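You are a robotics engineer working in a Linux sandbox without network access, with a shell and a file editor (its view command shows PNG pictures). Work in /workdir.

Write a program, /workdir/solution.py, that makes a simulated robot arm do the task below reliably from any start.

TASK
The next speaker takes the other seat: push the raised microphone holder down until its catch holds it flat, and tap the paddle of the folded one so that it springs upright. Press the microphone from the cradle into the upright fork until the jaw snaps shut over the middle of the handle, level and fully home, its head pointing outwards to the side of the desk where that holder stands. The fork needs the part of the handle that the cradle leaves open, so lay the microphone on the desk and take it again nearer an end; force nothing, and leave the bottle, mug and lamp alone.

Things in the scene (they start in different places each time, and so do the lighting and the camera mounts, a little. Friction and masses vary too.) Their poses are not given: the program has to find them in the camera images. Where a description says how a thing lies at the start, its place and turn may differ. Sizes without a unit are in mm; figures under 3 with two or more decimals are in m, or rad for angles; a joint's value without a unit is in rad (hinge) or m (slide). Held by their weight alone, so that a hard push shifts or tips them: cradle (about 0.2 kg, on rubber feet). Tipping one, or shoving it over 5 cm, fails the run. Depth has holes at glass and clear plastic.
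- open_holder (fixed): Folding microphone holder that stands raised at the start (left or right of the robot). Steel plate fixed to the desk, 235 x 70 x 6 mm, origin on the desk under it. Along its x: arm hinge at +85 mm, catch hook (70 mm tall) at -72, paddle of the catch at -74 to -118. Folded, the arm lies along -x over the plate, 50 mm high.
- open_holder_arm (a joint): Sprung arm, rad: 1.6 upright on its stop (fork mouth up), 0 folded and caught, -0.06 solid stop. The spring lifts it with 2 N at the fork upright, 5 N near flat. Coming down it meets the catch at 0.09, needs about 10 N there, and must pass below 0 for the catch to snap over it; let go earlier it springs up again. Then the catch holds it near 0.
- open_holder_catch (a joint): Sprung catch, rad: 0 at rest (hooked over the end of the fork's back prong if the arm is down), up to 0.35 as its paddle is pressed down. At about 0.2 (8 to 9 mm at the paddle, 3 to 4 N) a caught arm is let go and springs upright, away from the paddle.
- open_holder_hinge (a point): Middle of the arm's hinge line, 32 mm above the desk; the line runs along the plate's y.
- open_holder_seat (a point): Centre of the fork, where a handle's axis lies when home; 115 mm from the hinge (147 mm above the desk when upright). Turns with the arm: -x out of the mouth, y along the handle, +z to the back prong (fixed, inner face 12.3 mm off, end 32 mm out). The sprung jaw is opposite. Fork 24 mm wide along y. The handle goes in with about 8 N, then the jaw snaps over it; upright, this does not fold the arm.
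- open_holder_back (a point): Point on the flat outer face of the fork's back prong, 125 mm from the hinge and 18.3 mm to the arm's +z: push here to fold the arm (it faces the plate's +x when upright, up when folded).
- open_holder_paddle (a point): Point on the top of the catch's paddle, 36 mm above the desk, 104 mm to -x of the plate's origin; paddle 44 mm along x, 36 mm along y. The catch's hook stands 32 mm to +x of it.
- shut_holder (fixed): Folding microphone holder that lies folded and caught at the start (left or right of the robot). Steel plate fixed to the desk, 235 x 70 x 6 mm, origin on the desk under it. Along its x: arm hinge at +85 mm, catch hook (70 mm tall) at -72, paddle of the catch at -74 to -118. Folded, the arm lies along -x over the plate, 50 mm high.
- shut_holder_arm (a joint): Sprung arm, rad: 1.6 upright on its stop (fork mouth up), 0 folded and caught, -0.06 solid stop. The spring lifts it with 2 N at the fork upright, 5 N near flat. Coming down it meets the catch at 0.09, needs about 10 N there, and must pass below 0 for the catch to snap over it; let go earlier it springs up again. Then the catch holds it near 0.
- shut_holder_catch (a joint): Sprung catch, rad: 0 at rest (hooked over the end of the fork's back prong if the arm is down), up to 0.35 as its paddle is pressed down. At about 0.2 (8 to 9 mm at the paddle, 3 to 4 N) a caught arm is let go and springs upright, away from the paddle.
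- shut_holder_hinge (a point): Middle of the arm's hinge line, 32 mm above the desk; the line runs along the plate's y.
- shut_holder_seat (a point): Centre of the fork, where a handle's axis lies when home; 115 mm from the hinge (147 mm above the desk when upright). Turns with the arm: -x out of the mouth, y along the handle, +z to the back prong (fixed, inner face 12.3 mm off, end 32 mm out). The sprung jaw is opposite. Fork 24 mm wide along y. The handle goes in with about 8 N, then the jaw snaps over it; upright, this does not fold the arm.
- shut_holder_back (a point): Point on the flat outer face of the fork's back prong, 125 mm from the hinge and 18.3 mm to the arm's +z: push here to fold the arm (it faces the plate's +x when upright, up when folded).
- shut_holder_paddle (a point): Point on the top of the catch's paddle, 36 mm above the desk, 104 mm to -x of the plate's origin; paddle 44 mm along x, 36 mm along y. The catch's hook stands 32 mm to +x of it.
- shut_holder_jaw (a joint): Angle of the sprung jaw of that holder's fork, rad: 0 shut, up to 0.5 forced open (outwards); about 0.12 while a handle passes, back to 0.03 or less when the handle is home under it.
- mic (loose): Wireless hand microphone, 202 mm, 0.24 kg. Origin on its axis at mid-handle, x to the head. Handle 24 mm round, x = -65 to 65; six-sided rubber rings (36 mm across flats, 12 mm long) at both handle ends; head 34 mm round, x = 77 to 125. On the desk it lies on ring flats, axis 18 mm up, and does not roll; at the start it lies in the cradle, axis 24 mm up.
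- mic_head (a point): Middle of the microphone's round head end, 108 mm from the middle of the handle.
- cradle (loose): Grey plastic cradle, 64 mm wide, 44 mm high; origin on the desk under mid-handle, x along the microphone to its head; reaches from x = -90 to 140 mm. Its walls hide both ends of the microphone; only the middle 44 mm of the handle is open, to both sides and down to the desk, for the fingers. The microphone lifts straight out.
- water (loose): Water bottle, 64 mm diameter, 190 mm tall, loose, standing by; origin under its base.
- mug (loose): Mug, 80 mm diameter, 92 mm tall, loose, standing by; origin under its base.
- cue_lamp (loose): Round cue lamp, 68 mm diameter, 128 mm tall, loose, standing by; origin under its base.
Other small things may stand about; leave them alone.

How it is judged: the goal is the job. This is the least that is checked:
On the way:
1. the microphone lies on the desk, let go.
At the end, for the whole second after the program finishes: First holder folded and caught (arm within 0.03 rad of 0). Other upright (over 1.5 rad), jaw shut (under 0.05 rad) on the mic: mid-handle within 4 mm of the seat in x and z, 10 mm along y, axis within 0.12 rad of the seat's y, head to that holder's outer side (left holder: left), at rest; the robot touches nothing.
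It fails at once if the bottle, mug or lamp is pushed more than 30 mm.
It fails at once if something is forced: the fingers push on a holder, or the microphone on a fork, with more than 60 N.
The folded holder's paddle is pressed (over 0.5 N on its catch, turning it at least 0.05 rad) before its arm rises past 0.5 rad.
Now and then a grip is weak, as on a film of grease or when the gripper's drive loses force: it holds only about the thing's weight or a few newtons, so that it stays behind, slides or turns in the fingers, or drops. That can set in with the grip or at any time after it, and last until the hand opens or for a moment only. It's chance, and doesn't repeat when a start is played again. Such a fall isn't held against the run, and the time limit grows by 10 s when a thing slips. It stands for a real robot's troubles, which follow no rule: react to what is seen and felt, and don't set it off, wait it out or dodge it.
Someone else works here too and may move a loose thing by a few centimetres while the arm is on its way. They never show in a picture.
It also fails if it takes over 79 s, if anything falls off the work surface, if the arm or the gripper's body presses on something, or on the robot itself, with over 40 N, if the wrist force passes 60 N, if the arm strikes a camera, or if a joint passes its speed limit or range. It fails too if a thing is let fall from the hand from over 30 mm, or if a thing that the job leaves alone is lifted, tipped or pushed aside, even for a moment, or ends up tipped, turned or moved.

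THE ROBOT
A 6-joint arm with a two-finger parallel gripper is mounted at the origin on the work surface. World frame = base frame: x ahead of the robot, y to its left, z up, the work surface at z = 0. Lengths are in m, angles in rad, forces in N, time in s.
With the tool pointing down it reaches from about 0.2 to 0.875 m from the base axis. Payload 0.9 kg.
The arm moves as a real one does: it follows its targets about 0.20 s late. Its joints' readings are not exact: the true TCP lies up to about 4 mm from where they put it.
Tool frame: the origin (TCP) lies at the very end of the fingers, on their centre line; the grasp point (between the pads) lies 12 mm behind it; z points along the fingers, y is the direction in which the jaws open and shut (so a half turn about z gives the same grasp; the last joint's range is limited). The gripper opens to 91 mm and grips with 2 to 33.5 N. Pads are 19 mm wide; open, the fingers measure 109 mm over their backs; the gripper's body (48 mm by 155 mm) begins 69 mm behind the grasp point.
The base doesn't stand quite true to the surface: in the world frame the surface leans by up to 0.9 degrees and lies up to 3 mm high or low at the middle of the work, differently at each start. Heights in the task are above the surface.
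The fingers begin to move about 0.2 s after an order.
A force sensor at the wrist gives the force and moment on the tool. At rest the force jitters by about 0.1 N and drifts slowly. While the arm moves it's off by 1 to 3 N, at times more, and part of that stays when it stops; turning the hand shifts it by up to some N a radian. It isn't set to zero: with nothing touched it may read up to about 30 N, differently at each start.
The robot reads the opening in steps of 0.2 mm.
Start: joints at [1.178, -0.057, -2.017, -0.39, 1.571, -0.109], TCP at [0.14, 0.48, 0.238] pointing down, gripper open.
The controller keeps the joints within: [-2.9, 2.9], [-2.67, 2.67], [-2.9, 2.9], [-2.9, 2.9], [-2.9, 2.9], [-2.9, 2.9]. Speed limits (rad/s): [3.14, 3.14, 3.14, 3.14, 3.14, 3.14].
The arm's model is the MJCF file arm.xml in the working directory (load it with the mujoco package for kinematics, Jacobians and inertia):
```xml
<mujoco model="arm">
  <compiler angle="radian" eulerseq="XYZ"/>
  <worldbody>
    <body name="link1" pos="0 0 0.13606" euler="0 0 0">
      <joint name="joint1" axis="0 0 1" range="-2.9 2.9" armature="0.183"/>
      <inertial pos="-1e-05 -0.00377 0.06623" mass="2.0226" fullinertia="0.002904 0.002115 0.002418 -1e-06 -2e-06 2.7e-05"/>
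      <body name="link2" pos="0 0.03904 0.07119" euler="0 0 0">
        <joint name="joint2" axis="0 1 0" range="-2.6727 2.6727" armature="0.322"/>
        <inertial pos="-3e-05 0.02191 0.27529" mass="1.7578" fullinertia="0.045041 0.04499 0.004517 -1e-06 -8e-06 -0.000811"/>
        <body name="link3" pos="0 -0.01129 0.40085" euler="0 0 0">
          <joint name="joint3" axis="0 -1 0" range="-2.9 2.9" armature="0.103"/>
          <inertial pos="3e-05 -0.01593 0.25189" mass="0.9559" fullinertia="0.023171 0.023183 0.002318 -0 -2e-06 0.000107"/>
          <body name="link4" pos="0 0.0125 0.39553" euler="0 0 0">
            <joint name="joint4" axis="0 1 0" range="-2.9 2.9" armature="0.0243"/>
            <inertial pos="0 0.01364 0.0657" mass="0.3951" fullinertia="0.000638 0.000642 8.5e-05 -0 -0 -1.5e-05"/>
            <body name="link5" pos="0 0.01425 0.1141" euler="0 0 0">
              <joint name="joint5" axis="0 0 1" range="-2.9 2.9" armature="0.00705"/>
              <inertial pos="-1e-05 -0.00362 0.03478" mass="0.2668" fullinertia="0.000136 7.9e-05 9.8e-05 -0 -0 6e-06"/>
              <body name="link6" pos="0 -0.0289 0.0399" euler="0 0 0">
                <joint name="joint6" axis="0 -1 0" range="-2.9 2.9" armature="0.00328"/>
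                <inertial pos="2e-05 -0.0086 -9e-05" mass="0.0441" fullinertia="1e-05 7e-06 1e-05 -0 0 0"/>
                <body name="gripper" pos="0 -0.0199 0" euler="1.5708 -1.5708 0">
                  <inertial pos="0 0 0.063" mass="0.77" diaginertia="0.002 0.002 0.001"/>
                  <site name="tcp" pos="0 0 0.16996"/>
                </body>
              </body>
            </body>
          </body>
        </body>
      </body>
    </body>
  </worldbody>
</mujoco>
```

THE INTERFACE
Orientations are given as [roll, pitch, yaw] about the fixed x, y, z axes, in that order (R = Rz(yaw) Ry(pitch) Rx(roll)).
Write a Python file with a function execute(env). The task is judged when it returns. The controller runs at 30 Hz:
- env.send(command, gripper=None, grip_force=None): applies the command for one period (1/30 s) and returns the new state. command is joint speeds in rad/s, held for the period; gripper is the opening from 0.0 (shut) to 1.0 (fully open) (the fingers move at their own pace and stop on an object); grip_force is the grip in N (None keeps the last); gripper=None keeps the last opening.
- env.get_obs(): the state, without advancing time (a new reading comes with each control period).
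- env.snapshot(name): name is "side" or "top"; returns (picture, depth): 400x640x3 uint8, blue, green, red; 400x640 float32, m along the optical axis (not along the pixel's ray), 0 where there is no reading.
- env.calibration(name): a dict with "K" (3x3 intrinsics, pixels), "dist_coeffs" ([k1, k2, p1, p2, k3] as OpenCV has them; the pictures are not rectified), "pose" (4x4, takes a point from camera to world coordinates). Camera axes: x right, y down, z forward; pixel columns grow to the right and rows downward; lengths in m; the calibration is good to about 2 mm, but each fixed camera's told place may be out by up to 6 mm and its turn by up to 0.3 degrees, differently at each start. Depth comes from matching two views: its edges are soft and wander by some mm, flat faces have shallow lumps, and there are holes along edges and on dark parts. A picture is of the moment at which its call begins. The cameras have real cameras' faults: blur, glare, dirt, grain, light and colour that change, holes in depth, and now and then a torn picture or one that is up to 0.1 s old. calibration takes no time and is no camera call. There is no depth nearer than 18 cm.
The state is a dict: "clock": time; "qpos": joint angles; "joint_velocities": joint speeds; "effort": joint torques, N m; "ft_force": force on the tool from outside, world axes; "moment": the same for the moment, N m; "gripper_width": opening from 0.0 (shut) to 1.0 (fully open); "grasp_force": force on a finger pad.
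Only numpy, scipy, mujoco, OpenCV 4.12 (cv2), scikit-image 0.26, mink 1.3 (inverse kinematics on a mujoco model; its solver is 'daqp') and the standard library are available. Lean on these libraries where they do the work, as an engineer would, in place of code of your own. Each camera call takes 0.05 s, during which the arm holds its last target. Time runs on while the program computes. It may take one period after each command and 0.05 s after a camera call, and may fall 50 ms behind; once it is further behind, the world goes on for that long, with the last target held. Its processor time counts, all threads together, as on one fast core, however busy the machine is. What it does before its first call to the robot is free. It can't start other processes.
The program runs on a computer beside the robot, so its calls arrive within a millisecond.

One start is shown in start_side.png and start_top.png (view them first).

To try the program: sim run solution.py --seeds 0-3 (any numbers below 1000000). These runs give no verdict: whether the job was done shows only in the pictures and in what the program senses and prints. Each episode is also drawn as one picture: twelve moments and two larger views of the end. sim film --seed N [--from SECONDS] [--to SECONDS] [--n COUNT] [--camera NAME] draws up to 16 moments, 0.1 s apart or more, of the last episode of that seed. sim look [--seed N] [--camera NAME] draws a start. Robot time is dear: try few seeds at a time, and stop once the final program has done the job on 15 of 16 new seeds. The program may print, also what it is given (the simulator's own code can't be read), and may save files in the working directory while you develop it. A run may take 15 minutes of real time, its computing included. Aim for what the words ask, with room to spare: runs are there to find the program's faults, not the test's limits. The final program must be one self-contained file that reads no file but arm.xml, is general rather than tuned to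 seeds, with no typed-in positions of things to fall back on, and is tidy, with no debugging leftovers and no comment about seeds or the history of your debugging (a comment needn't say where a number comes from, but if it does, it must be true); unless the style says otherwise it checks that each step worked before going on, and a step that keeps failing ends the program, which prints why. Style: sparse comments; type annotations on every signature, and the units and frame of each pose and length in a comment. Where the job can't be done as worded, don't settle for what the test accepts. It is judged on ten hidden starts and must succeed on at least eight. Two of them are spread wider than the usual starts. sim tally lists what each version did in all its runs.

View /workdir/start_side.png

View /workdir/start_top.png

```bash
cd /workdir; ls -la; sim --help; sim run --help; sim film --help; sim look --help; nproc; python -V
```

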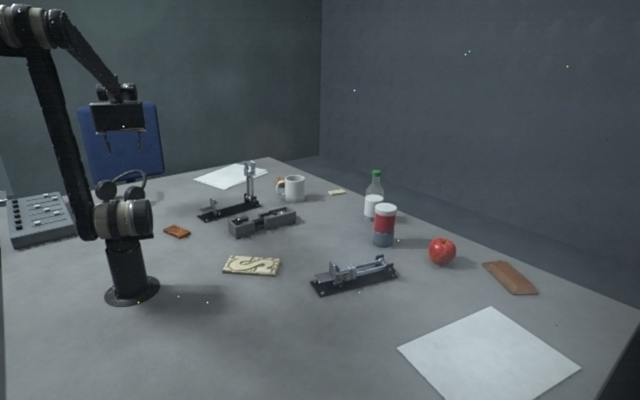

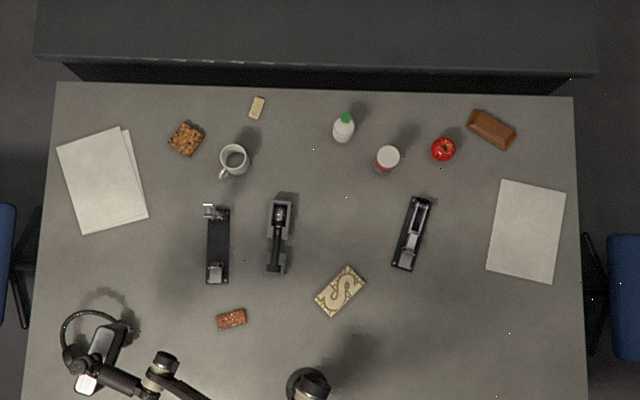

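```text
total 668
drwxr-xr-x  3 agent agent   4096 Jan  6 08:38 .
drwxr-xr-x 23 root  root    4096 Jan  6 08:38 ..
-rw-r--r--  1 agent agent   2070 Jan  1  1970 arm.xml
drwxr-xr-x  2 agent agent   4096 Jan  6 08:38 pics
-rw-r--r--  1 agent agent 270362 Jan  1  1970 start_side.png
-rw-r--r--  1 agent agent 390616 Jan  1  1970 start_top.png
usage: sim [-h] {run,look,film,tally} ...

positional arguments:
  {run,look,film,tally}

options:
  -h, --help            show this help message and exit
usage: sim run [-h] [--seeds SEEDS] [--film] program

positional arguments:
  program

options:
  -h, --help     show this help message and exit
  --seeds SEEDS
  --film
usage: sim film [-h] [--seed SEED] [--from START] [--to STOP] [--n N]
                [--camera CAMERA]

options:
  -h, --help       show this help message and exit
  --seed SEED
  --from START
  --to STOP
  --n N
  --camera CAMERA
usage: sim look [-h] [--seed SEED] [--camera CAMERA]

options:
  -h, --help       show this help message and exit
  --seed SEED
  --camera CAMERA
4
Python 3.13.15
```

```bash
cd /workdir; cat arm.xml | head -5; ls pics; for s in 1 2 3; do sim look --seed $s; done; sim tally; ls pics; python -c "import matplotlib; print(matplotlib.__version__)"; pip list 2>/dev/null
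```

```text
<mujoco model="arm">
  <compiler angle="radian" eulerseq="XYZ"/>
  <worldbody>
    <body name="link1" pos="0 0 0.13606" euler="0 0 0">
      <joint name="joint1" axis="0 0 1" range="-2.9 2.9" armature="0.183"/>
picture: /workdir/pics/look_1.png
picture: /workdir/pics/look_2.png
picture: /workdir/pics/look_3.png
no runs yet
look_1.png
look_2.png
look_3.png
Traceback (most recent call last):
  File "<string>", line 1, in <module>
    import matplotlib; print(matplotlib.__version__)
    ^^^^^^^^^^^^^^^^^
ModuleNotFoundError: No module named 'matplotlib'
```

View /workdir/pics/look_1.png

View /workdir/pics/look_2.png

View /workdir/pics/look_3.png

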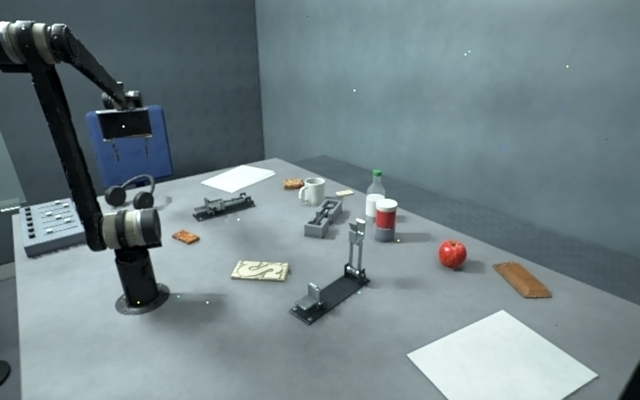

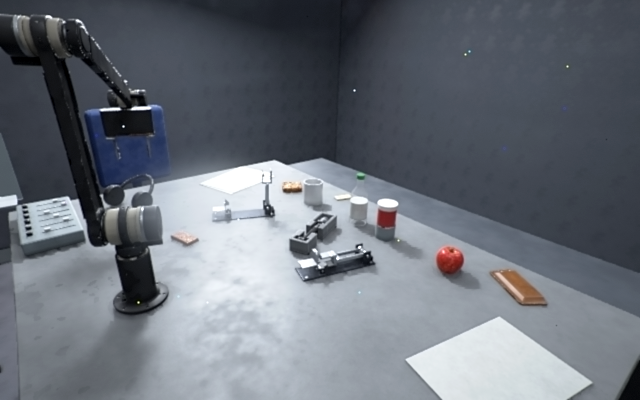

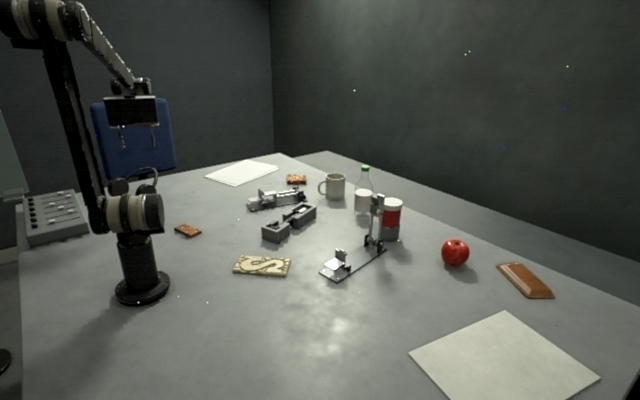

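```bash
cd /workdir; mkdir -p data dev; cat > dev/cap.py <<'E'
import numpy as np, pickle, hashlib
def execute(env):
    d={'cal':{n:env.calibration(n) for n in('top','side')},'top':[],'side':[],'obs':env.get_obs()}
    for i in range(5):
        for n in('top','side'):
            d[n].append(env.snapshot(n))
    h=hashlib.md5(d['cal']['top']['pose'].tobytes()).hexdigest()[:6]
    pickle.dump(d,open(f'data/cap_{h}.pkl','wb'))
    print(h,d['cal'],env.get_obs())
E
time sim run dev/cap.py --seeds 0-7; ls data pics
```

```text
seed 0: ran (1.8 s)
  peaks (forces smoothed over 0.04 s; joint_speed as a share of its limit): {'wrist_N': 0.01, 'joint_speed': 0.0}
  printed:
    20d256 {'top': {'K': array([[510.33333333,   0.        , 319.5       ],
           [  0.        , 510.33333333, 197.38888889],
           [  0.        ,   0.        ,   1.        ]]), 'dist_coeffs': array([0.0297, 0.    , 0.    , 0.    , 0.    ]), 'pose': array([[ 0.01095063, -0.98695411,  0.160629  ,  0.33668977],
           [-0.99991331, -0.00963358,  0.00897589, -0.04067042],
           [-0.00731136, -0.16071336, -0.98697404,  1.61432514],
           [ 0.        ,  0.        ,  0.        ,  1.        ]])}, 'side': {'K': array([[366.47777778,   0.        , 319.5       ],
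           [  0.        , 366.47777778, 199.5       ],
           [  0.        ,   0.        ,   1.        ]]), 'dist_coeffs': array([-0.05,  0.06,  0.  ,  0.  ,  0.  ]), 'pose': array([[ 0.75939751, -0.27099871,  0.59150243, -0.1356107 ],
           [-0.65035661, -0.28996732,  0.70210771, -0.88316201],
           [-0.01875391, -0.91786636, -0.39644627,  0.59579203],
           [ 0.        ,  0.        ,  0.        ,  1.        ]])}} {'clock': 0.5, 'qpos': array([ 1.17912264, -0.05488926, -2.01740453, -0.38685293,  1.57362024,
           -0.10921882]), 'joint_velocities': array([ 0.00132341, -0.00129075,  0.00054821, -0.00037289, -0.00100828,
           -0.00073815]), 'effort': array([ 0.01320333, -8.51688044, 10.42469249, -1.96207688, -0.02277336,
            0.07159344]), 'ft_force': array([  7.38025771,  14.37376091, -24.19192939]), 'moment': array([ 0.36748491, -0.44533656, -0.14847394]), 'grasp_force': 0.0, 'gripper_width': 0.9993419609563502}
seed 1: ran (1.8 s)
  peaks (forces smoothed over 0.04 s; joint_speed as a share of its limit): {'wrist_N': 0.01, 'joint_speed': 0.0}
  printed:
    76c13b {'top': {'K': array([[510.33333333,   0.        , 319.5       ],
           [  0.        , 510.33333333, 197.38888889],
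           [  0.        ,   0.        ,   1.        ]]), 'dist_coeffs': array([0.0297, 0.    , 0.    , 0.    , 0.    ]), 'pose': array([[ 0.01441556, -0.98812452,  0.15297754,  0.35543635],
           [-0.99968958, -0.01735215, -0.01787847, -0.00520671],
           [ 0.02032065, -0.15267232, -0.98806793,  1.59638069],
           [ 0.        ,  0.        ,  0.        ,  1.        ]])}, 'side': {'K': array([[366.47777778,   0.        , 319.5       ],
           [  0.        , 366.47777778, 199.5       ],
           [  0.        ,   0.        ,   1.        ]]), 'dist_coeffs': array([-0.05,  0.06,  0.  ,  0.  ,  0.  ]), 'pose': array([[ 0.77802648, -0.26401851,  0.57006054, -0.11182986],
           [-0.6280366 , -0.30426981,  0.71623314, -0.88023136],
           [-0.0156466 , -0.91526723, -0.40254326,  0.60517153],
           [ 0.        ,  0.        ,  0.        ,  1.        ]])}} {'clock': 0.5, 'qpos': array([ 1.17914792, -0.05488257, -2.01739602, -0.38684509,  1.57389294,
           -0.10943337]), 'joint_velocities': array([ 0.00115885, -0.00149763, -0.00091161,  0.00026355, -0.00099692,
            0.00017942]), 'effort': array([-0.20303864, -8.36699652, 10.51526359, -2.00690671, -0.01961804,
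            0.02589904]), 'ft_force': array([  2.41947464, -13.65561124,  -6.00703471]), 'moment': array([-0.16504505,  0.05034456, -0.16223273]), 'grasp_force': 0.0, 'gripper_width': 0.9993419609563502}
seed 2: ran (1.8 s)
  peaks (forces smoothed over 0.04 s; joint_speed as a share of its limit): {'wrist_N': 0.01, 'joint_speed': 0.0}
  printed:
    5a8c07 {'top': {'K': array([[510.33333333,   0.        , 319.5       ],
           [  0.        , 510.33333333, 197.38888889],
           [  0.        ,   0.        ,   1.        ]]), 'dist_coeffs': array([0.0297, 0.    , 0.    , 0.    , 0.    ]), 'pose': array([[ 0.00239566, -0.98653403,  0.16353858,  0.32922797],
           [-0.99942687,  0.00316015,  0.03370391, -0.05176761],
           [-0.03376686, -0.16352559, -0.98596104,  1.59333321],
           [ 0.        ,  0.        ,  0.        ,  1.        ]])}, 'side': {'K': array([[366.47777778,   0.        , 319.5       ],
           [  0.        , 366.47777778, 199.5       ],
           [  0.        ,   0.        ,   1.        ]]), 'dist_coeffs': array([-0.05,  0.06,  0.  ,  0.  ,  0.  ]), 'pose': array([[ 0.77415032, -0.2236594 ,  0.59217207, -0.13587059],
           [-0.63273766, -0.30043999,  0.71370782, -0.87603958],
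           [ 0.01828471, -0.92720671, -0.37410344,  0.59268744],
           [ 0.        ,  0.        ,  0.        ,  1.        ]])}} {'clock': 0.5, 'qpos': array([ 1.17778308, -0.05709665, -2.01740716, -0.38684233,  1.5734972 ,
           -0.10924817]), 'joint_velocities': array([-0.00171049,  0.00094791, -0.00104637,  0.00156602, -0.00213268,
            0.0009137 ]), 'effort': array([ -0.01792627, -10.26677528,  10.36122283,  -2.00504737,
             0.02024618,   0.02202275]), 'ft_force': array([ -0.70706814,  -5.33013566, -20.86683557]), 'moment': array([ 0.16819472,  0.28196413, -0.07220441]), 'grasp_force': 0.0, 'gripper_width': 0.9993419609563502}
seed 3: ran (1.8 s)
  peaks (forces smoothed over 0.04 s; joint_speed as a share of its limit): {'wrist_N': 0.01, 'joint_speed': 0.0}
  printed:
    ff7422 {'top': {'K': array([[510.33333333,   0.        , 319.5       ],
           [  0.        , 510.33333333, 197.38888889],
           [  0.        ,   0.        ,   1.        ]]), 'dist_coeffs': array([0.0297, 0.    , 0.    , 0.    , 0.    ]), 'pose': array([[ 0.01488718, -0.98933926,  0.14486612,  0.33815514],
           [-0.99987212, -0.01388365,  0.00793588, -0.04570807],
           [-0.00584   , -0.14496573, -0.98941944,  1.62182959],
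           [ 0.        ,  0.        ,  0.        ,  1.        ]])}, 'side': {'K': array([[366.47777778,   0.        , 319.5       ],
           [  0.        , 366.47777778, 199.5       ],
           [  0.        ,   0.        ,   1.        ]]), 'dist_coeffs': array([-0.05,  0.06,  0.  ,  0.  ,  0.  ]), 'pose': array([[ 0.78553784, -0.22581755,  0.57613951, -0.1270496 ],
           [-0.618357  , -0.32220727,  0.71681036, -0.87017437],
           [ 0.02376798, -0.91934157, -0.39274186,  0.57637345],
           [ 0.        ,  0.        ,  0.        ,  1.        ]])}} {'clock': 0.5, 'qpos': array([ 1.17645263, -0.05710011, -2.01740059, -0.38685322,  1.56770365,
           -0.10897305]), 'joint_velocities': array([-0.00103046,  0.00020961,  0.00015669, -0.00169327, -0.00053086,
            0.00075836]), 'effort': array([ 1.56959207e-01, -1.03278556e+01,  1.03871172e+01, -1.93073188e+00,
            8.56541516e-03, -6.20598717e-02]), 'ft_force': array([ 6.74989526, -0.18409327,  0.17188877]), 'moment': array([-0.00281165, -0.08308937, -0.05155192]), 'grasp_force': 0.0, 'gripper_width': 0.9993419609563502}
seed 4: ran (1.8 s)
  peaks (forces smoothed over 0.04 s; joint_speed as a share of its limit): {'wrist_N': 0.01, 'joint_speed': 0.0}
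  printed:
    194529 {'top': {'K': array([[510.33333333,   0.        , 319.5       ],
           [  0.        , 510.33333333, 197.38888889],
           [  0.        ,   0.        ,   1.        ]]), 'dist_coeffs': array([0.0297, 0.    , 0.    , 0.    , 0.    ]), 'pose': array([[-0.02708273, -0.98796071,  0.15231596,  0.36659129],
           [-0.99963173,  0.02702729, -0.00243478, -0.03140625],
           [-0.00171122, -0.15232581, -0.98832885,  1.6223477 ],
           [ 0.        ,  0.        ,  0.        ,  1.        ]])}, 'side': {'K': array([[366.47777778,   0.        , 319.5       ],
           [  0.        , 366.47777778, 199.5       ],
           [  0.        ,   0.        ,   1.        ]]), 'dist_coeffs': array([-0.05,  0.06,  0.  ,  0.  ,  0.  ]), 'pose': array([[ 0.74706321, -0.28800123,  0.59912591, -0.13745909],
           [-0.66435234, -0.29217938,  0.68794417, -0.86765359],
           [-0.02307653, -0.91196848, -0.40961076,  0.60562572],
           [ 0.        ,  0.        ,  0.        ,  1.        ]])}} {'clock': 0.5, 'qpos': array([ 1.17912025, -0.05709363, -2.01740416, -0.38685179,  1.57383053,
           -0.10926096]), 'joint_velocities': array([-7.87289592e-04, -7.09483883e-05, -8.84787382e-05, -5.19300342e-05,
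            1.03665596e-03,  2.14926802e-04]), 'effort': array([ -0.04488354, -10.08155163,  10.48748449,  -2.00472156,
             0.04602445,  -0.04082636]), 'ft_force': array([-16.61261968,  -1.22326475,  -4.85077448]), 'moment': array([ 0.02299992,  0.53247084, -0.17808917]), 'grasp_force': 0.0, 'gripper_width': 0.9993419609563502}
seed 5: ran (1.8 s)
  peaks (forces smoothed over 0.04 s; joint_speed as a share of its limit): {'wrist_N': 0.01, 'joint_speed': 0.0}
  printed:
    ac7c4a {'top': {'K': array([[510.33333333,   0.        , 319.5       ],
           [  0.        , 510.33333333, 197.38888889],
           [  0.        ,   0.        ,   1.        ]]), 'dist_coeffs': array([0.0297, 0.    , 0.    , 0.    , 0.    ]), 'pose': array([[-0.00688391, -0.98803021,  0.15410682,  0.33992063],
           [-0.9999395 ,  0.00812367,  0.00741651, -0.04840424],
           [-0.00857965, -0.15404644, -0.98802636,  1.62402487],
           [ 0.        ,  0.        ,  0.        ,  1.        ]])}, 'side': {'K': array([[366.47777778,   0.        , 319.5       ],
           [  0.        , 366.47777778, 199.5       ],
           [  0.        ,   0.        ,   1.        ]]), 'dist_coeffs': array([-0.05,  0.06,  0.  ,  0.  ,  0.  ]), 'pose': array([[ 0.77883392, -0.25997041,  0.57081793, -0.12917165],
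           [-0.62679752, -0.28878636,  0.72369006, -0.8890058 ],
           [-0.02329357, -0.92142163, -0.38786543,  0.6023959 ],
           [ 0.        ,  0.        ,  0.        ,  1.        ]])}} {'clock': 0.5, 'qpos': array([ 1.17911449, -0.05488538, -2.01740111, -0.38684975,  1.57369505,
           -0.10922226]), 'joint_velocities': array([-0.00158928,  0.00012681, -0.00043518, -0.00070121, -0.00198216,
           -0.00015756]), 'effort': array([-0.0398175 , -8.60326765, 10.42194659, -1.91101374, -0.01334701,
            0.0234462 ]), 'ft_force': array([  3.43602405, -16.90938128,  -3.30787288]), 'moment': array([-0.99700209, -0.34124252,  0.70995582]), 'grasp_force': 0.0, 'gripper_width': 0.9993419609563502}
seed 6: ran (1.8 s)
  peaks (forces smoothed over 0.04 s; joint_speed as a share of its limit): {'wrist_N': 0.01, 'joint_speed': 0.0}
  printed:
    5411d8 {'top': {'K': array([[510.33333333,   0.        , 319.5       ],
           [  0.        , 510.33333333, 197.38888889],
           [  0.        ,   0.        ,   1.        ]]), 'dist_coeffs': array([0.0297, 0.    , 0.    , 0.    , 0.    ]), 'pose': array([[ 0.01840938, -0.98595801,  0.16597556,  0.34831126],
           [-0.9997874 , -0.01969517, -0.00610418, -0.02672531],
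           [ 0.00928738, -0.1658279 , -0.98611097,  1.59676001],
           [ 0.        ,  0.        ,  0.        ,  1.        ]])}, 'side': {'K': array([[366.47777778,   0.        , 319.5       ],
           [  0.        , 366.47777778, 199.5       ],
           [  0.        ,   0.        ,   1.        ]]), 'dist_coeffs': array([-0.05,  0.06,  0.  ,  0.  ,  0.  ]), 'pose': array([[ 0.76660262, -0.26119318,  0.58659913, -0.12792124],
           [-0.64206955, -0.30014756,  0.70544889, -0.85598058],
           [-0.00819214, -0.91743641, -0.39779809,  0.59451042],
           [ 0.        ,  0.        ,  0.        ,  1.        ]])}} {'clock': 0.5, 'qpos': array([ 1.17912207, -0.05488583, -2.01740432, -0.3868543 ,  1.57390557,
           -0.10934477]), 'joint_velocities': array([-0.00047753,  0.00032916,  0.00030967, -0.00125102, -0.00080568,
            0.00133731]), 'effort': array([-0.08035796, -8.44492082, 10.30679536, -1.95149225, -0.01368791,
            0.08635734]), 'ft_force': array([-7.61686056, 19.00233885,  2.31839103]), 'moment': array([0.48975179, 0.19013296, 0.16948404]), 'grasp_force': 0.0, 'gripper_width': 0.9993419609563502}
seed 7: ran (1.8 s)
  peaks (forces smoothed over 0.04 s; joint_speed as a share of its limit): {'wrist_N': 0.01, 'joint_speed': 0.0}
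  printed:
    bcbc44 {'top': {'K': array([[510.33333333,   0.        , 319.5       ],
           [  0.        , 510.33333333, 197.38888889],
           [  0.        ,   0.        ,   1.        ]]), 'dist_coeffs': array([0.0297, 0.    , 0.    , 0.    , 0.    ]), 'pose': array([[ 0.02959831, -0.98277544,  0.18241814,  0.30923403],
           [-0.99936918, -0.02551232,  0.02470566, -0.04682163],
           [-0.0196262 , -0.18303431, -0.9829106 ,  1.60138987],
           [ 0.        ,  0.        ,  0.        ,  1.        ]])}, 'side': {'K': array([[366.47777778,   0.        , 319.5       ],
           [  0.        , 366.47777778, 199.5       ],
           [  0.        ,   0.        ,   1.        ]]), 'dist_coeffs': array([-0.05,  0.06,  0.  ,  0.  ,  0.  ]), 'pose': array([[ 0.76696128, -0.26945304,  0.58237913, -0.14725618],
           [-0.64101   , -0.27983726,  0.71470084, -0.89123838],
           [-0.02960693, -0.92145872, -0.38734643,  0.57969288],
           [ 0.        ,  0.        ,  0.        ,  1.        ]])}} {'clock': 0.5, 'qpos': array([ 1.17648209, -0.05489147, -2.01739759, -0.38684922,  1.56999472,
           -0.10921641]), 'joint_velocities': array([-0.00140869,  0.00055622,  0.00013757, -0.00056681,  0.00141385,
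           -0.00076721]), 'effort': array([ 0.10384432, -8.60759568, 10.31231025, -1.9024071 , -0.08144483,
           -0.01407465]), 'ft_force': array([  3.8034947 , -13.44634654,   1.43181055]), 'moment': array([-0.28966408, -0.09295456,  0.02749509]), 'grasp_force': 0.0, 'gripper_width': 0.9993419609563502}
8 run
data:
cap_194529.pkl
cap_20d256.pkl
cap_5411d8.pkl
cap_5a8c07.pkl
cap_76c13b.pkl
cap_ac7c4a.pkl
cap_bcbc44.pkl
cap_ff7422.pkl

pics:
look_1.png
look_2.png
look_3.png

real	0m14.530s
user	0m0.020s
sys	0m0.004s
```

```bash
cd /workdir; i=0; for h in 20d256 76c13b 5a8c07 ff7422 194529 ac7c4a 5411d8 bcbc44; do mv data/cap_$h.pkl data/s$i.pkl; i=$((i+1)); done
cat > dev/v.py <<'E'
import numpy as np, pickle, cv2
def rays(c):
    u,v=np.meshgrid(np.arange(640.),np.arange(400.))
    p=cv2.undistortPoints(np.stack([u,v],-1).reshape(-1,1,2),c['K'],c['dist_coeffs']).reshape(400,640,2)
    return np.dstack([p,np.ones((400,640))])
def cloud(c,d):
    return (rays(c)*d[...,None])@c['pose'][:3,:3].T+c['pose'][:3,3]
def load(s): return pickle.load(open(f'data/s{s}.pkl','rb'))
def col(z,lo,hi,ok):
    im=cv2.applyColorMap(np.clip((z-lo)/(hi-lo)*255,0,255).astype(np.uint8),cv2.COLORMAP_TURBO); im[~ok]=0; return im
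if __name__=='__main__':
  for cam,(x0,x1,y0,y1) in (('top',(170,470,130,330)),('side',(170,440,140,340))):
    rows=[]
    for s in (0,1,2):
        D=load(s); im,d=D[cam][0]; P=cloud(D['cal'][cam],d)
        a=im[y0:y1,x0:x1]; b=col(P[...,2],-0.02,0.1,d>0)[y0:y1,x0:x1]
        rows.append(cv2.resize(np.hstack([a,b]),None,fx=3,fy=3,interpolation=cv2.INTER_CUBIC))
    cv2.imwrite(f'pics/v_{cam}.png',np.vstack(rows))
E
python dev/v.py
```

View /workdir/pics/v_top.png

View /workdir/pics/v_side.png

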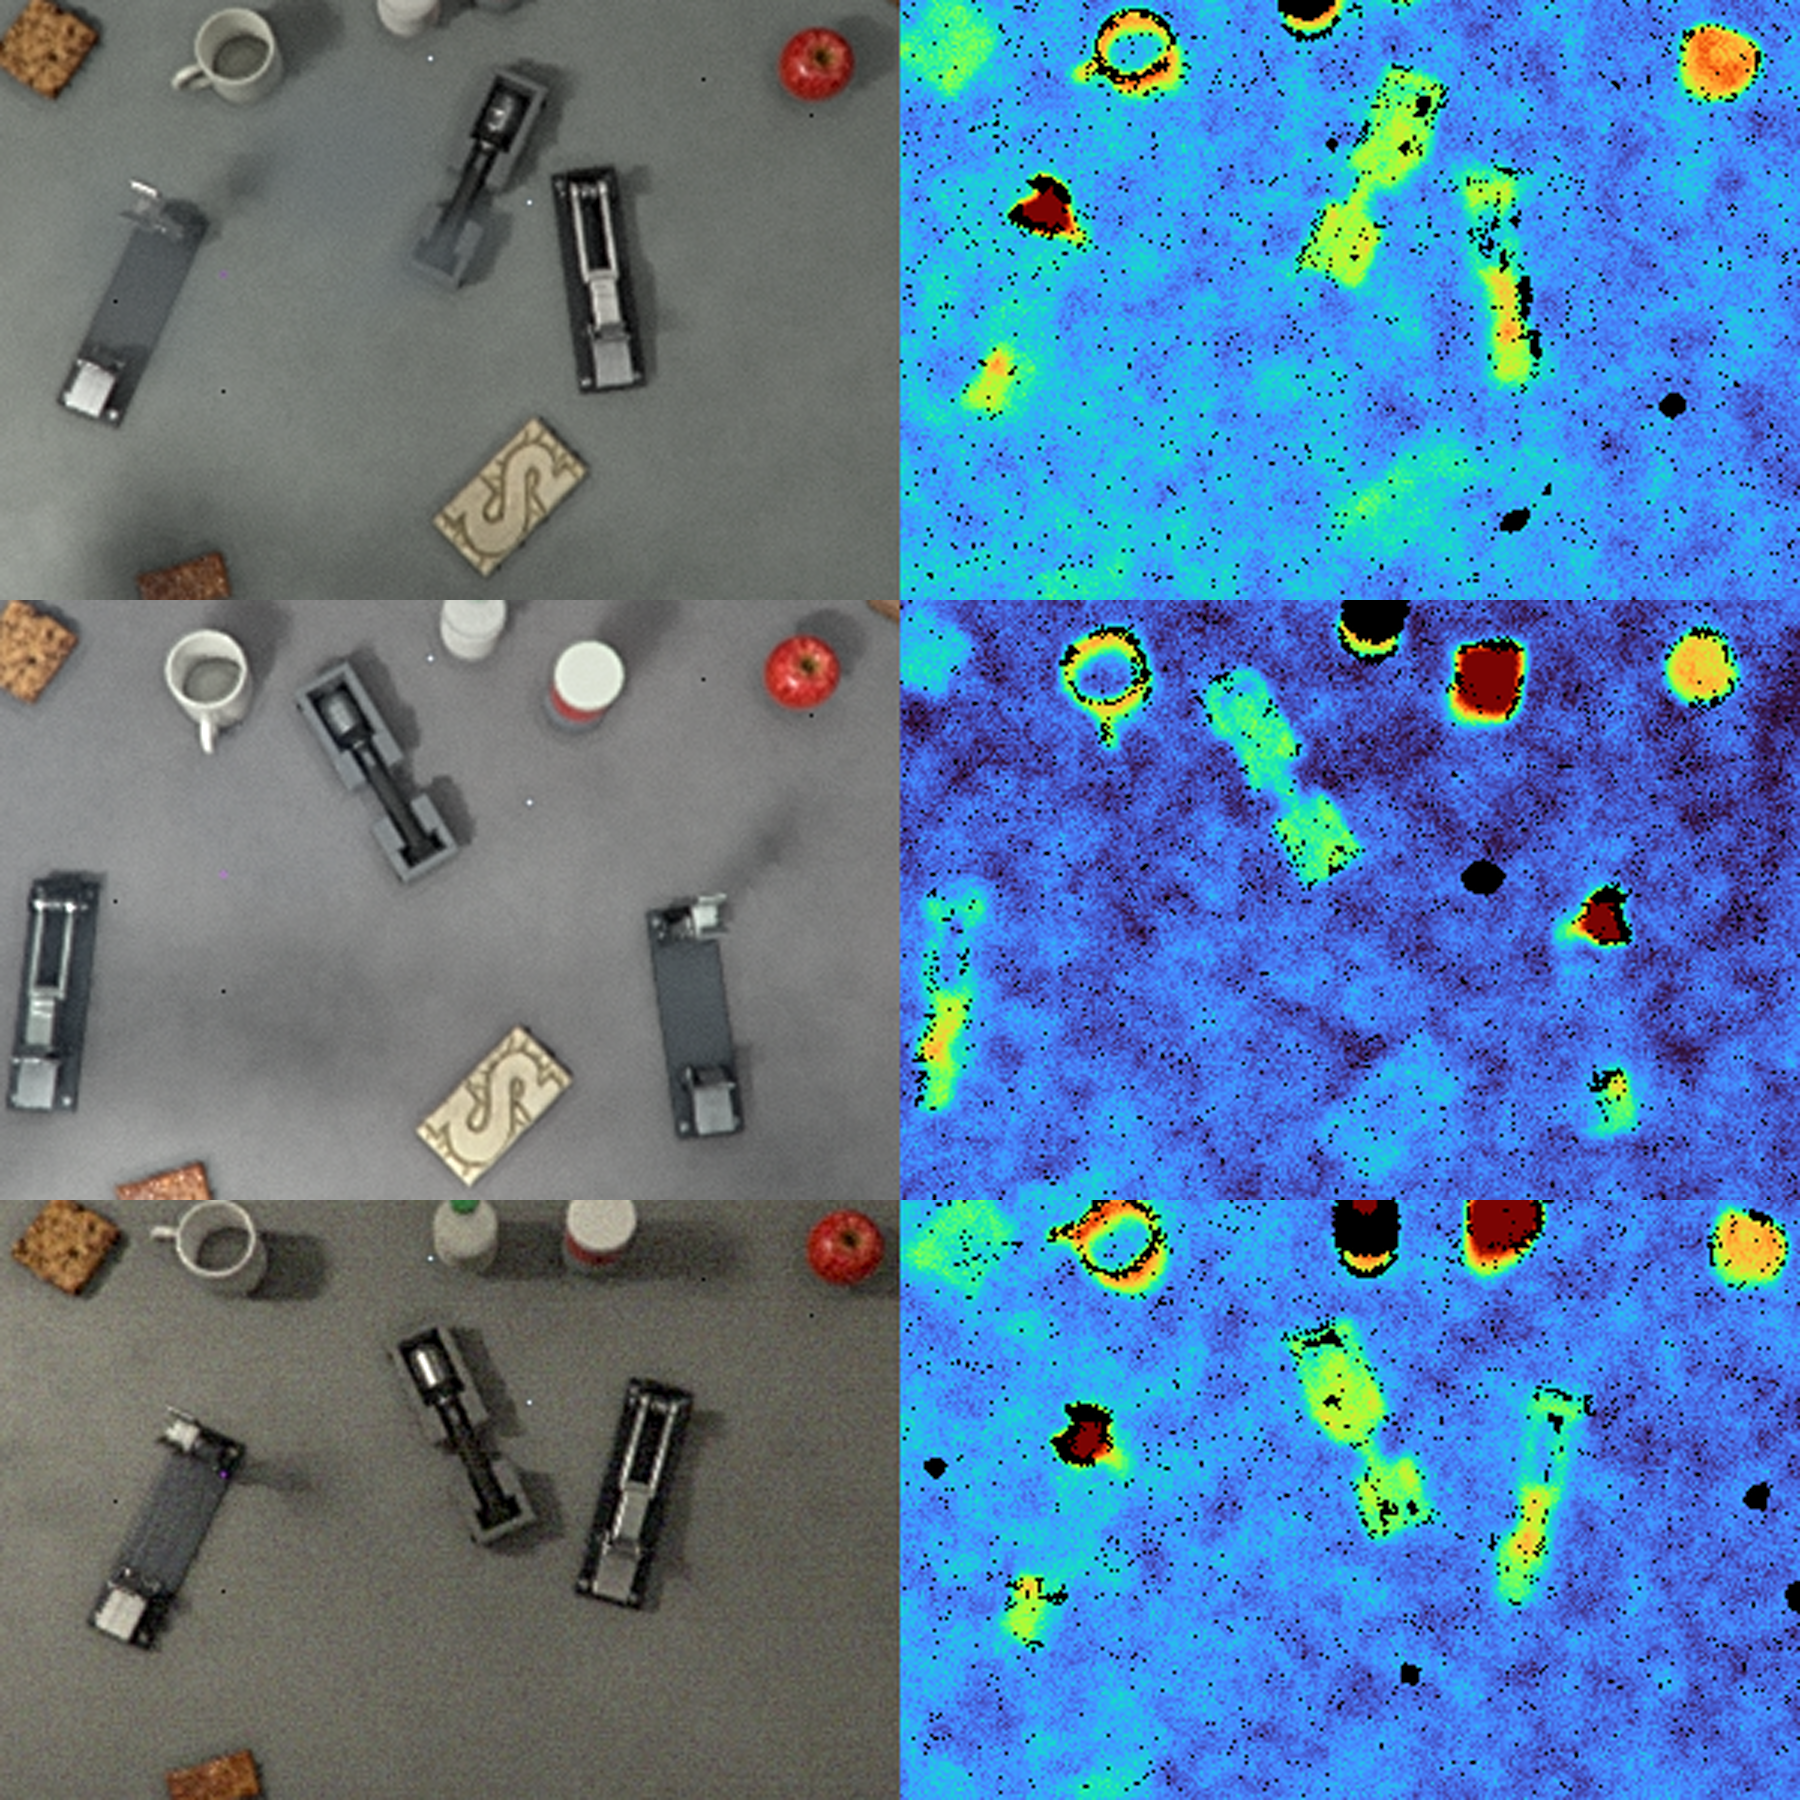

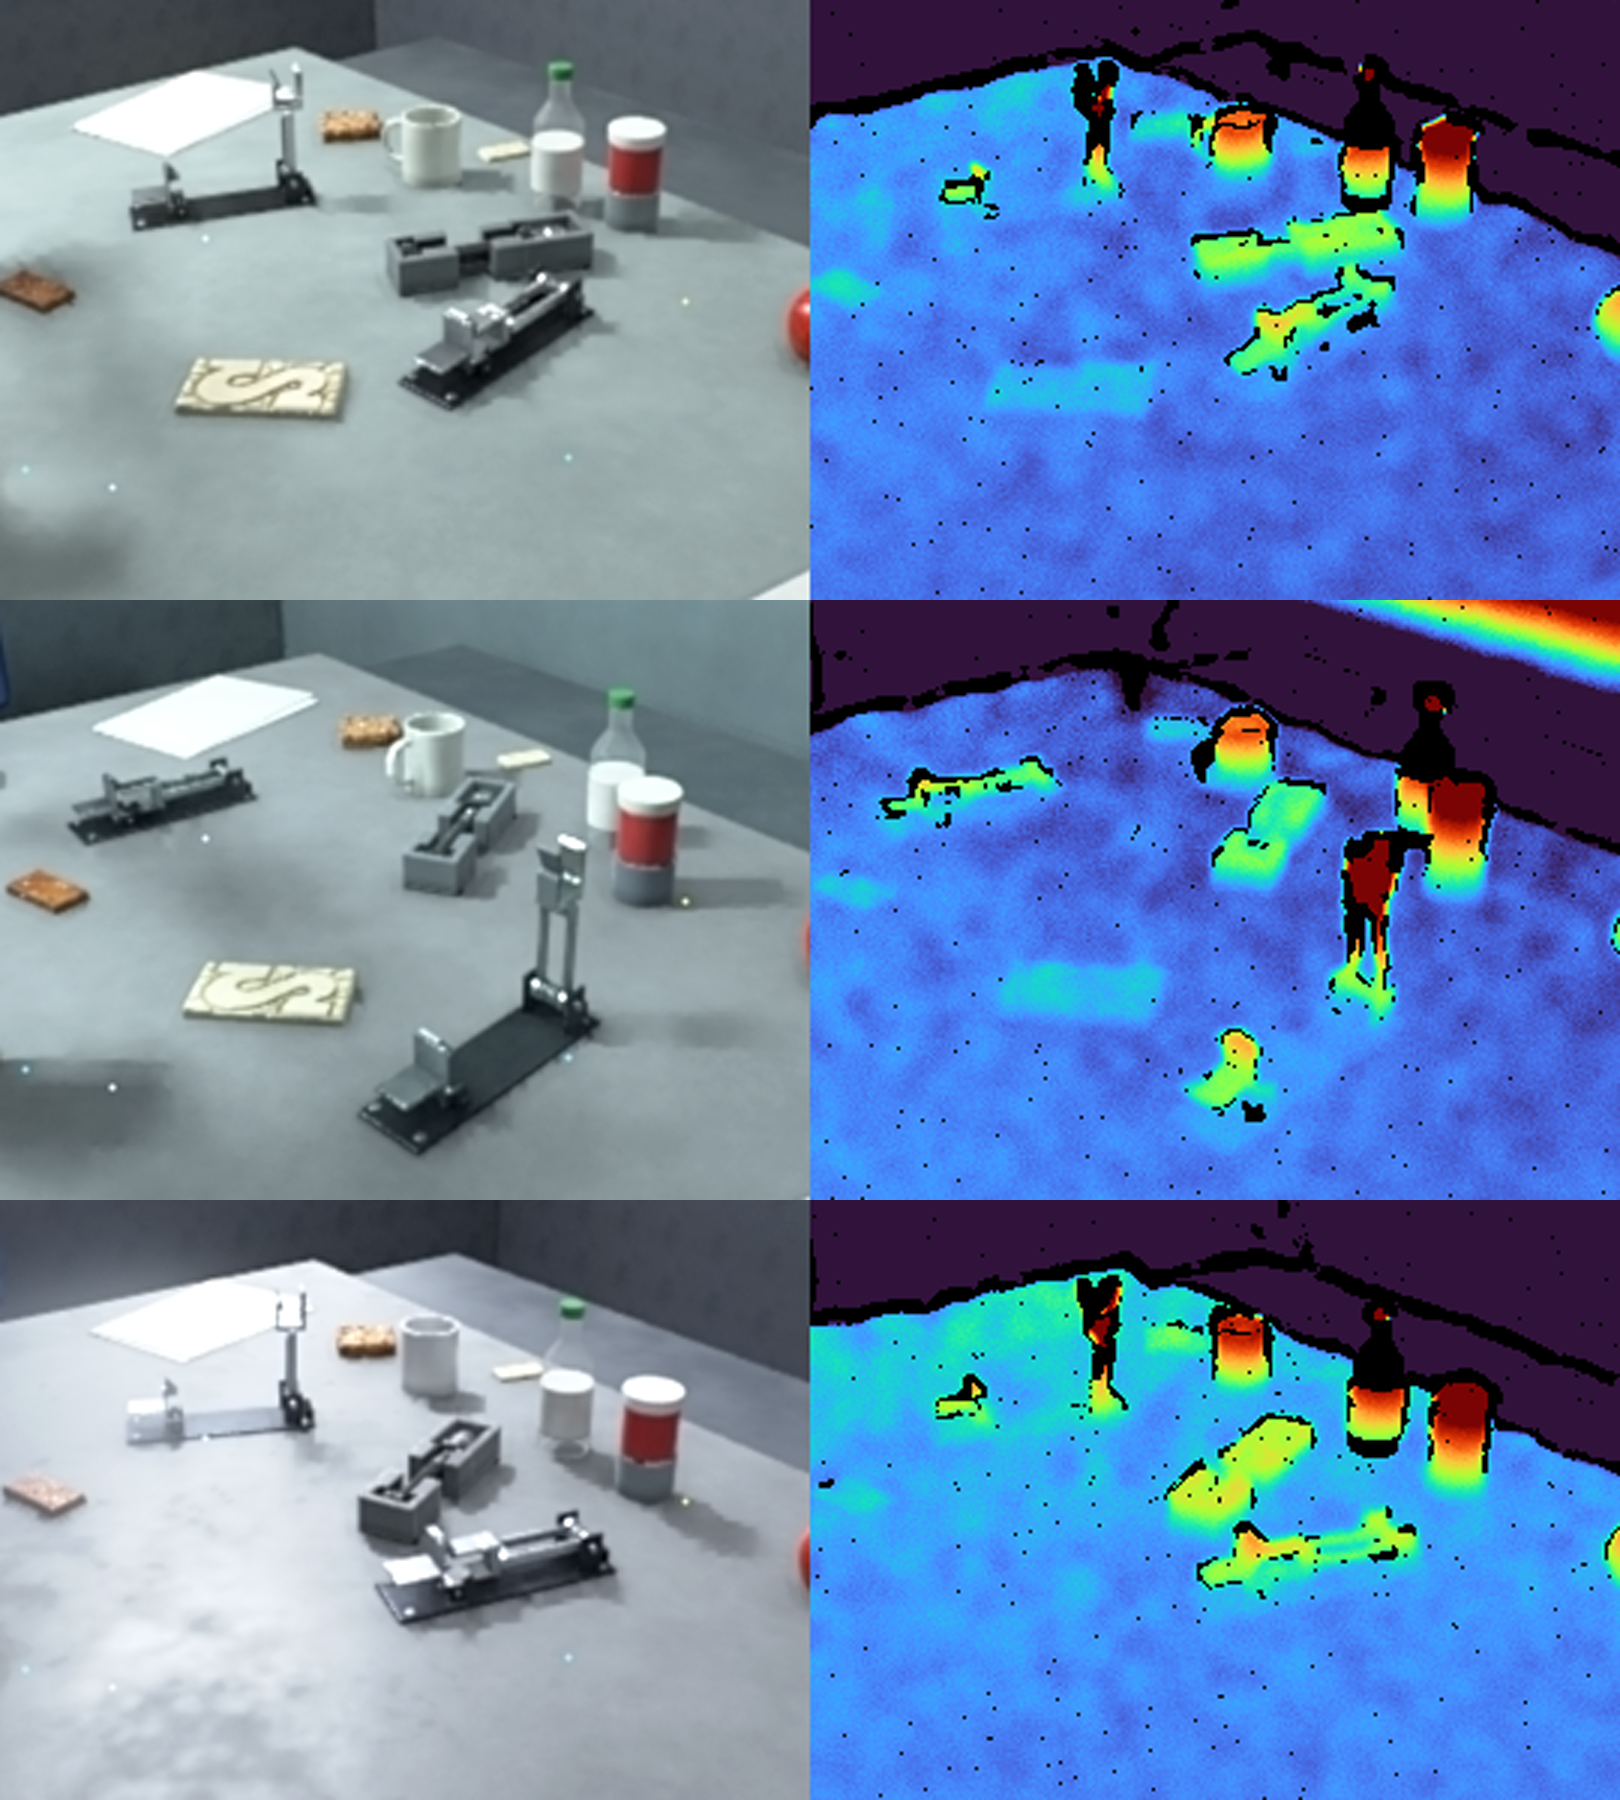

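```bash
cd /workdir; sim look --seed 1 --camera foo; sim film --seed 1 --camera foo; cat > dev/v2.py <<'E'
import sys; sys.path.insert(0,'dev')
from v import *
rows=[]
for s in range(8):
    D=load(s); c=D['cal']['top']
    ims=np.stack([f[0] for f in D['top']]); ds=np.stack([f[1] for f in D['top']])
    dd=np.where(ds>0,ds,np.nan)
    print(s,'temporal',np.nanmedian(np.nanstd(dd[:,150:300,200:450],0)), 'spatial', np.nanstd(cloud(c,np.nanmean(dd,0))[330:380,400:520,2]),np.nanstd(cloud(c,dd[0])[330:380,400:520,2]), ims.mean((1,2,3)).round())
    d=np.nan_to_num(np.nanmedian(dd,0)); im=np.median(ims,0).astype(np.uint8)
    P=cloud(c,d)
    x0,x1,y0,y1=150,470,110,350
    rows.append(cv2.resize(np.hstack([im[y0:y1,x0:x1],col(P[...,2],-0.02,0.1,d>0)[y0:y1,x0:x1]]),None,fx=1.5,fy=1.5,interpolation=cv2.INTER_CUBIC))
cv2.imwrite('pics/v_top.png',np.vstack([np.hstack(rows[i:i+2]) for i in range(0,8,2)]))
E
python dev/v2.py 2>&1 | grep -v -i warn
```

View /workdir/pics/v_top.png

```text
  var = nanvar(a, axis=axis, dtype=dtype, out=out, ddof=ddof,
  print(s,'temporal',np.nanmedian(np.nanstd(dd[:,150:300,200:450],0)), 'spatial', np.nanstd(cloud(c,np.nanmean(dd,0))[330:380,400:520,2]),np.nanstd(cloud(c,dd[0])[330:380,400:520,2]), ims.mean((1,2,3)).round())
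  d=np.nan_to_num(np.nanmedian(dd,0)); im=np.median(ims,0).astype(np.uint8)
0 temporal 0.0038271009 spatial 0.002773296854781734 0.004727197326689592 [92. 91. 95. 95. 89.]
1 temporal 0.003811583 spatial 0.003084713419319462 0.004926424489032622 [112. 111. 111. 115. 113.]
2 temporal 0.003771506 spatial 0.003526409991549256 0.00551143423423668 [84. 82. 82. 86. 81.]
3 temporal 0.0038340888 spatial 0.003311156188768443 0.004993009562271682 [93. 92. 92. 92. 92.]
4 temporal 0.003932565 spatial 0.0035331507258506488 0.005386138471598061 [83. 83. 84. 84. 84.]
5 temporal 0.003873489 spatial 0.0036912452960836993 0.005276711550748375 [114. 114. 114. 114. 112.]
6 temporal 0.0037489263 spatial 0.0028612400887862194 0.004852100744442095 [89. 91. 88. 93. 85.]
7 temporal 0.0038326862 spatial 0.003924343739904355 0.005599462145453193 [98. 94. 99. 95. 93.]
refused: cameras: side, top
refused: cameras: side, top
```

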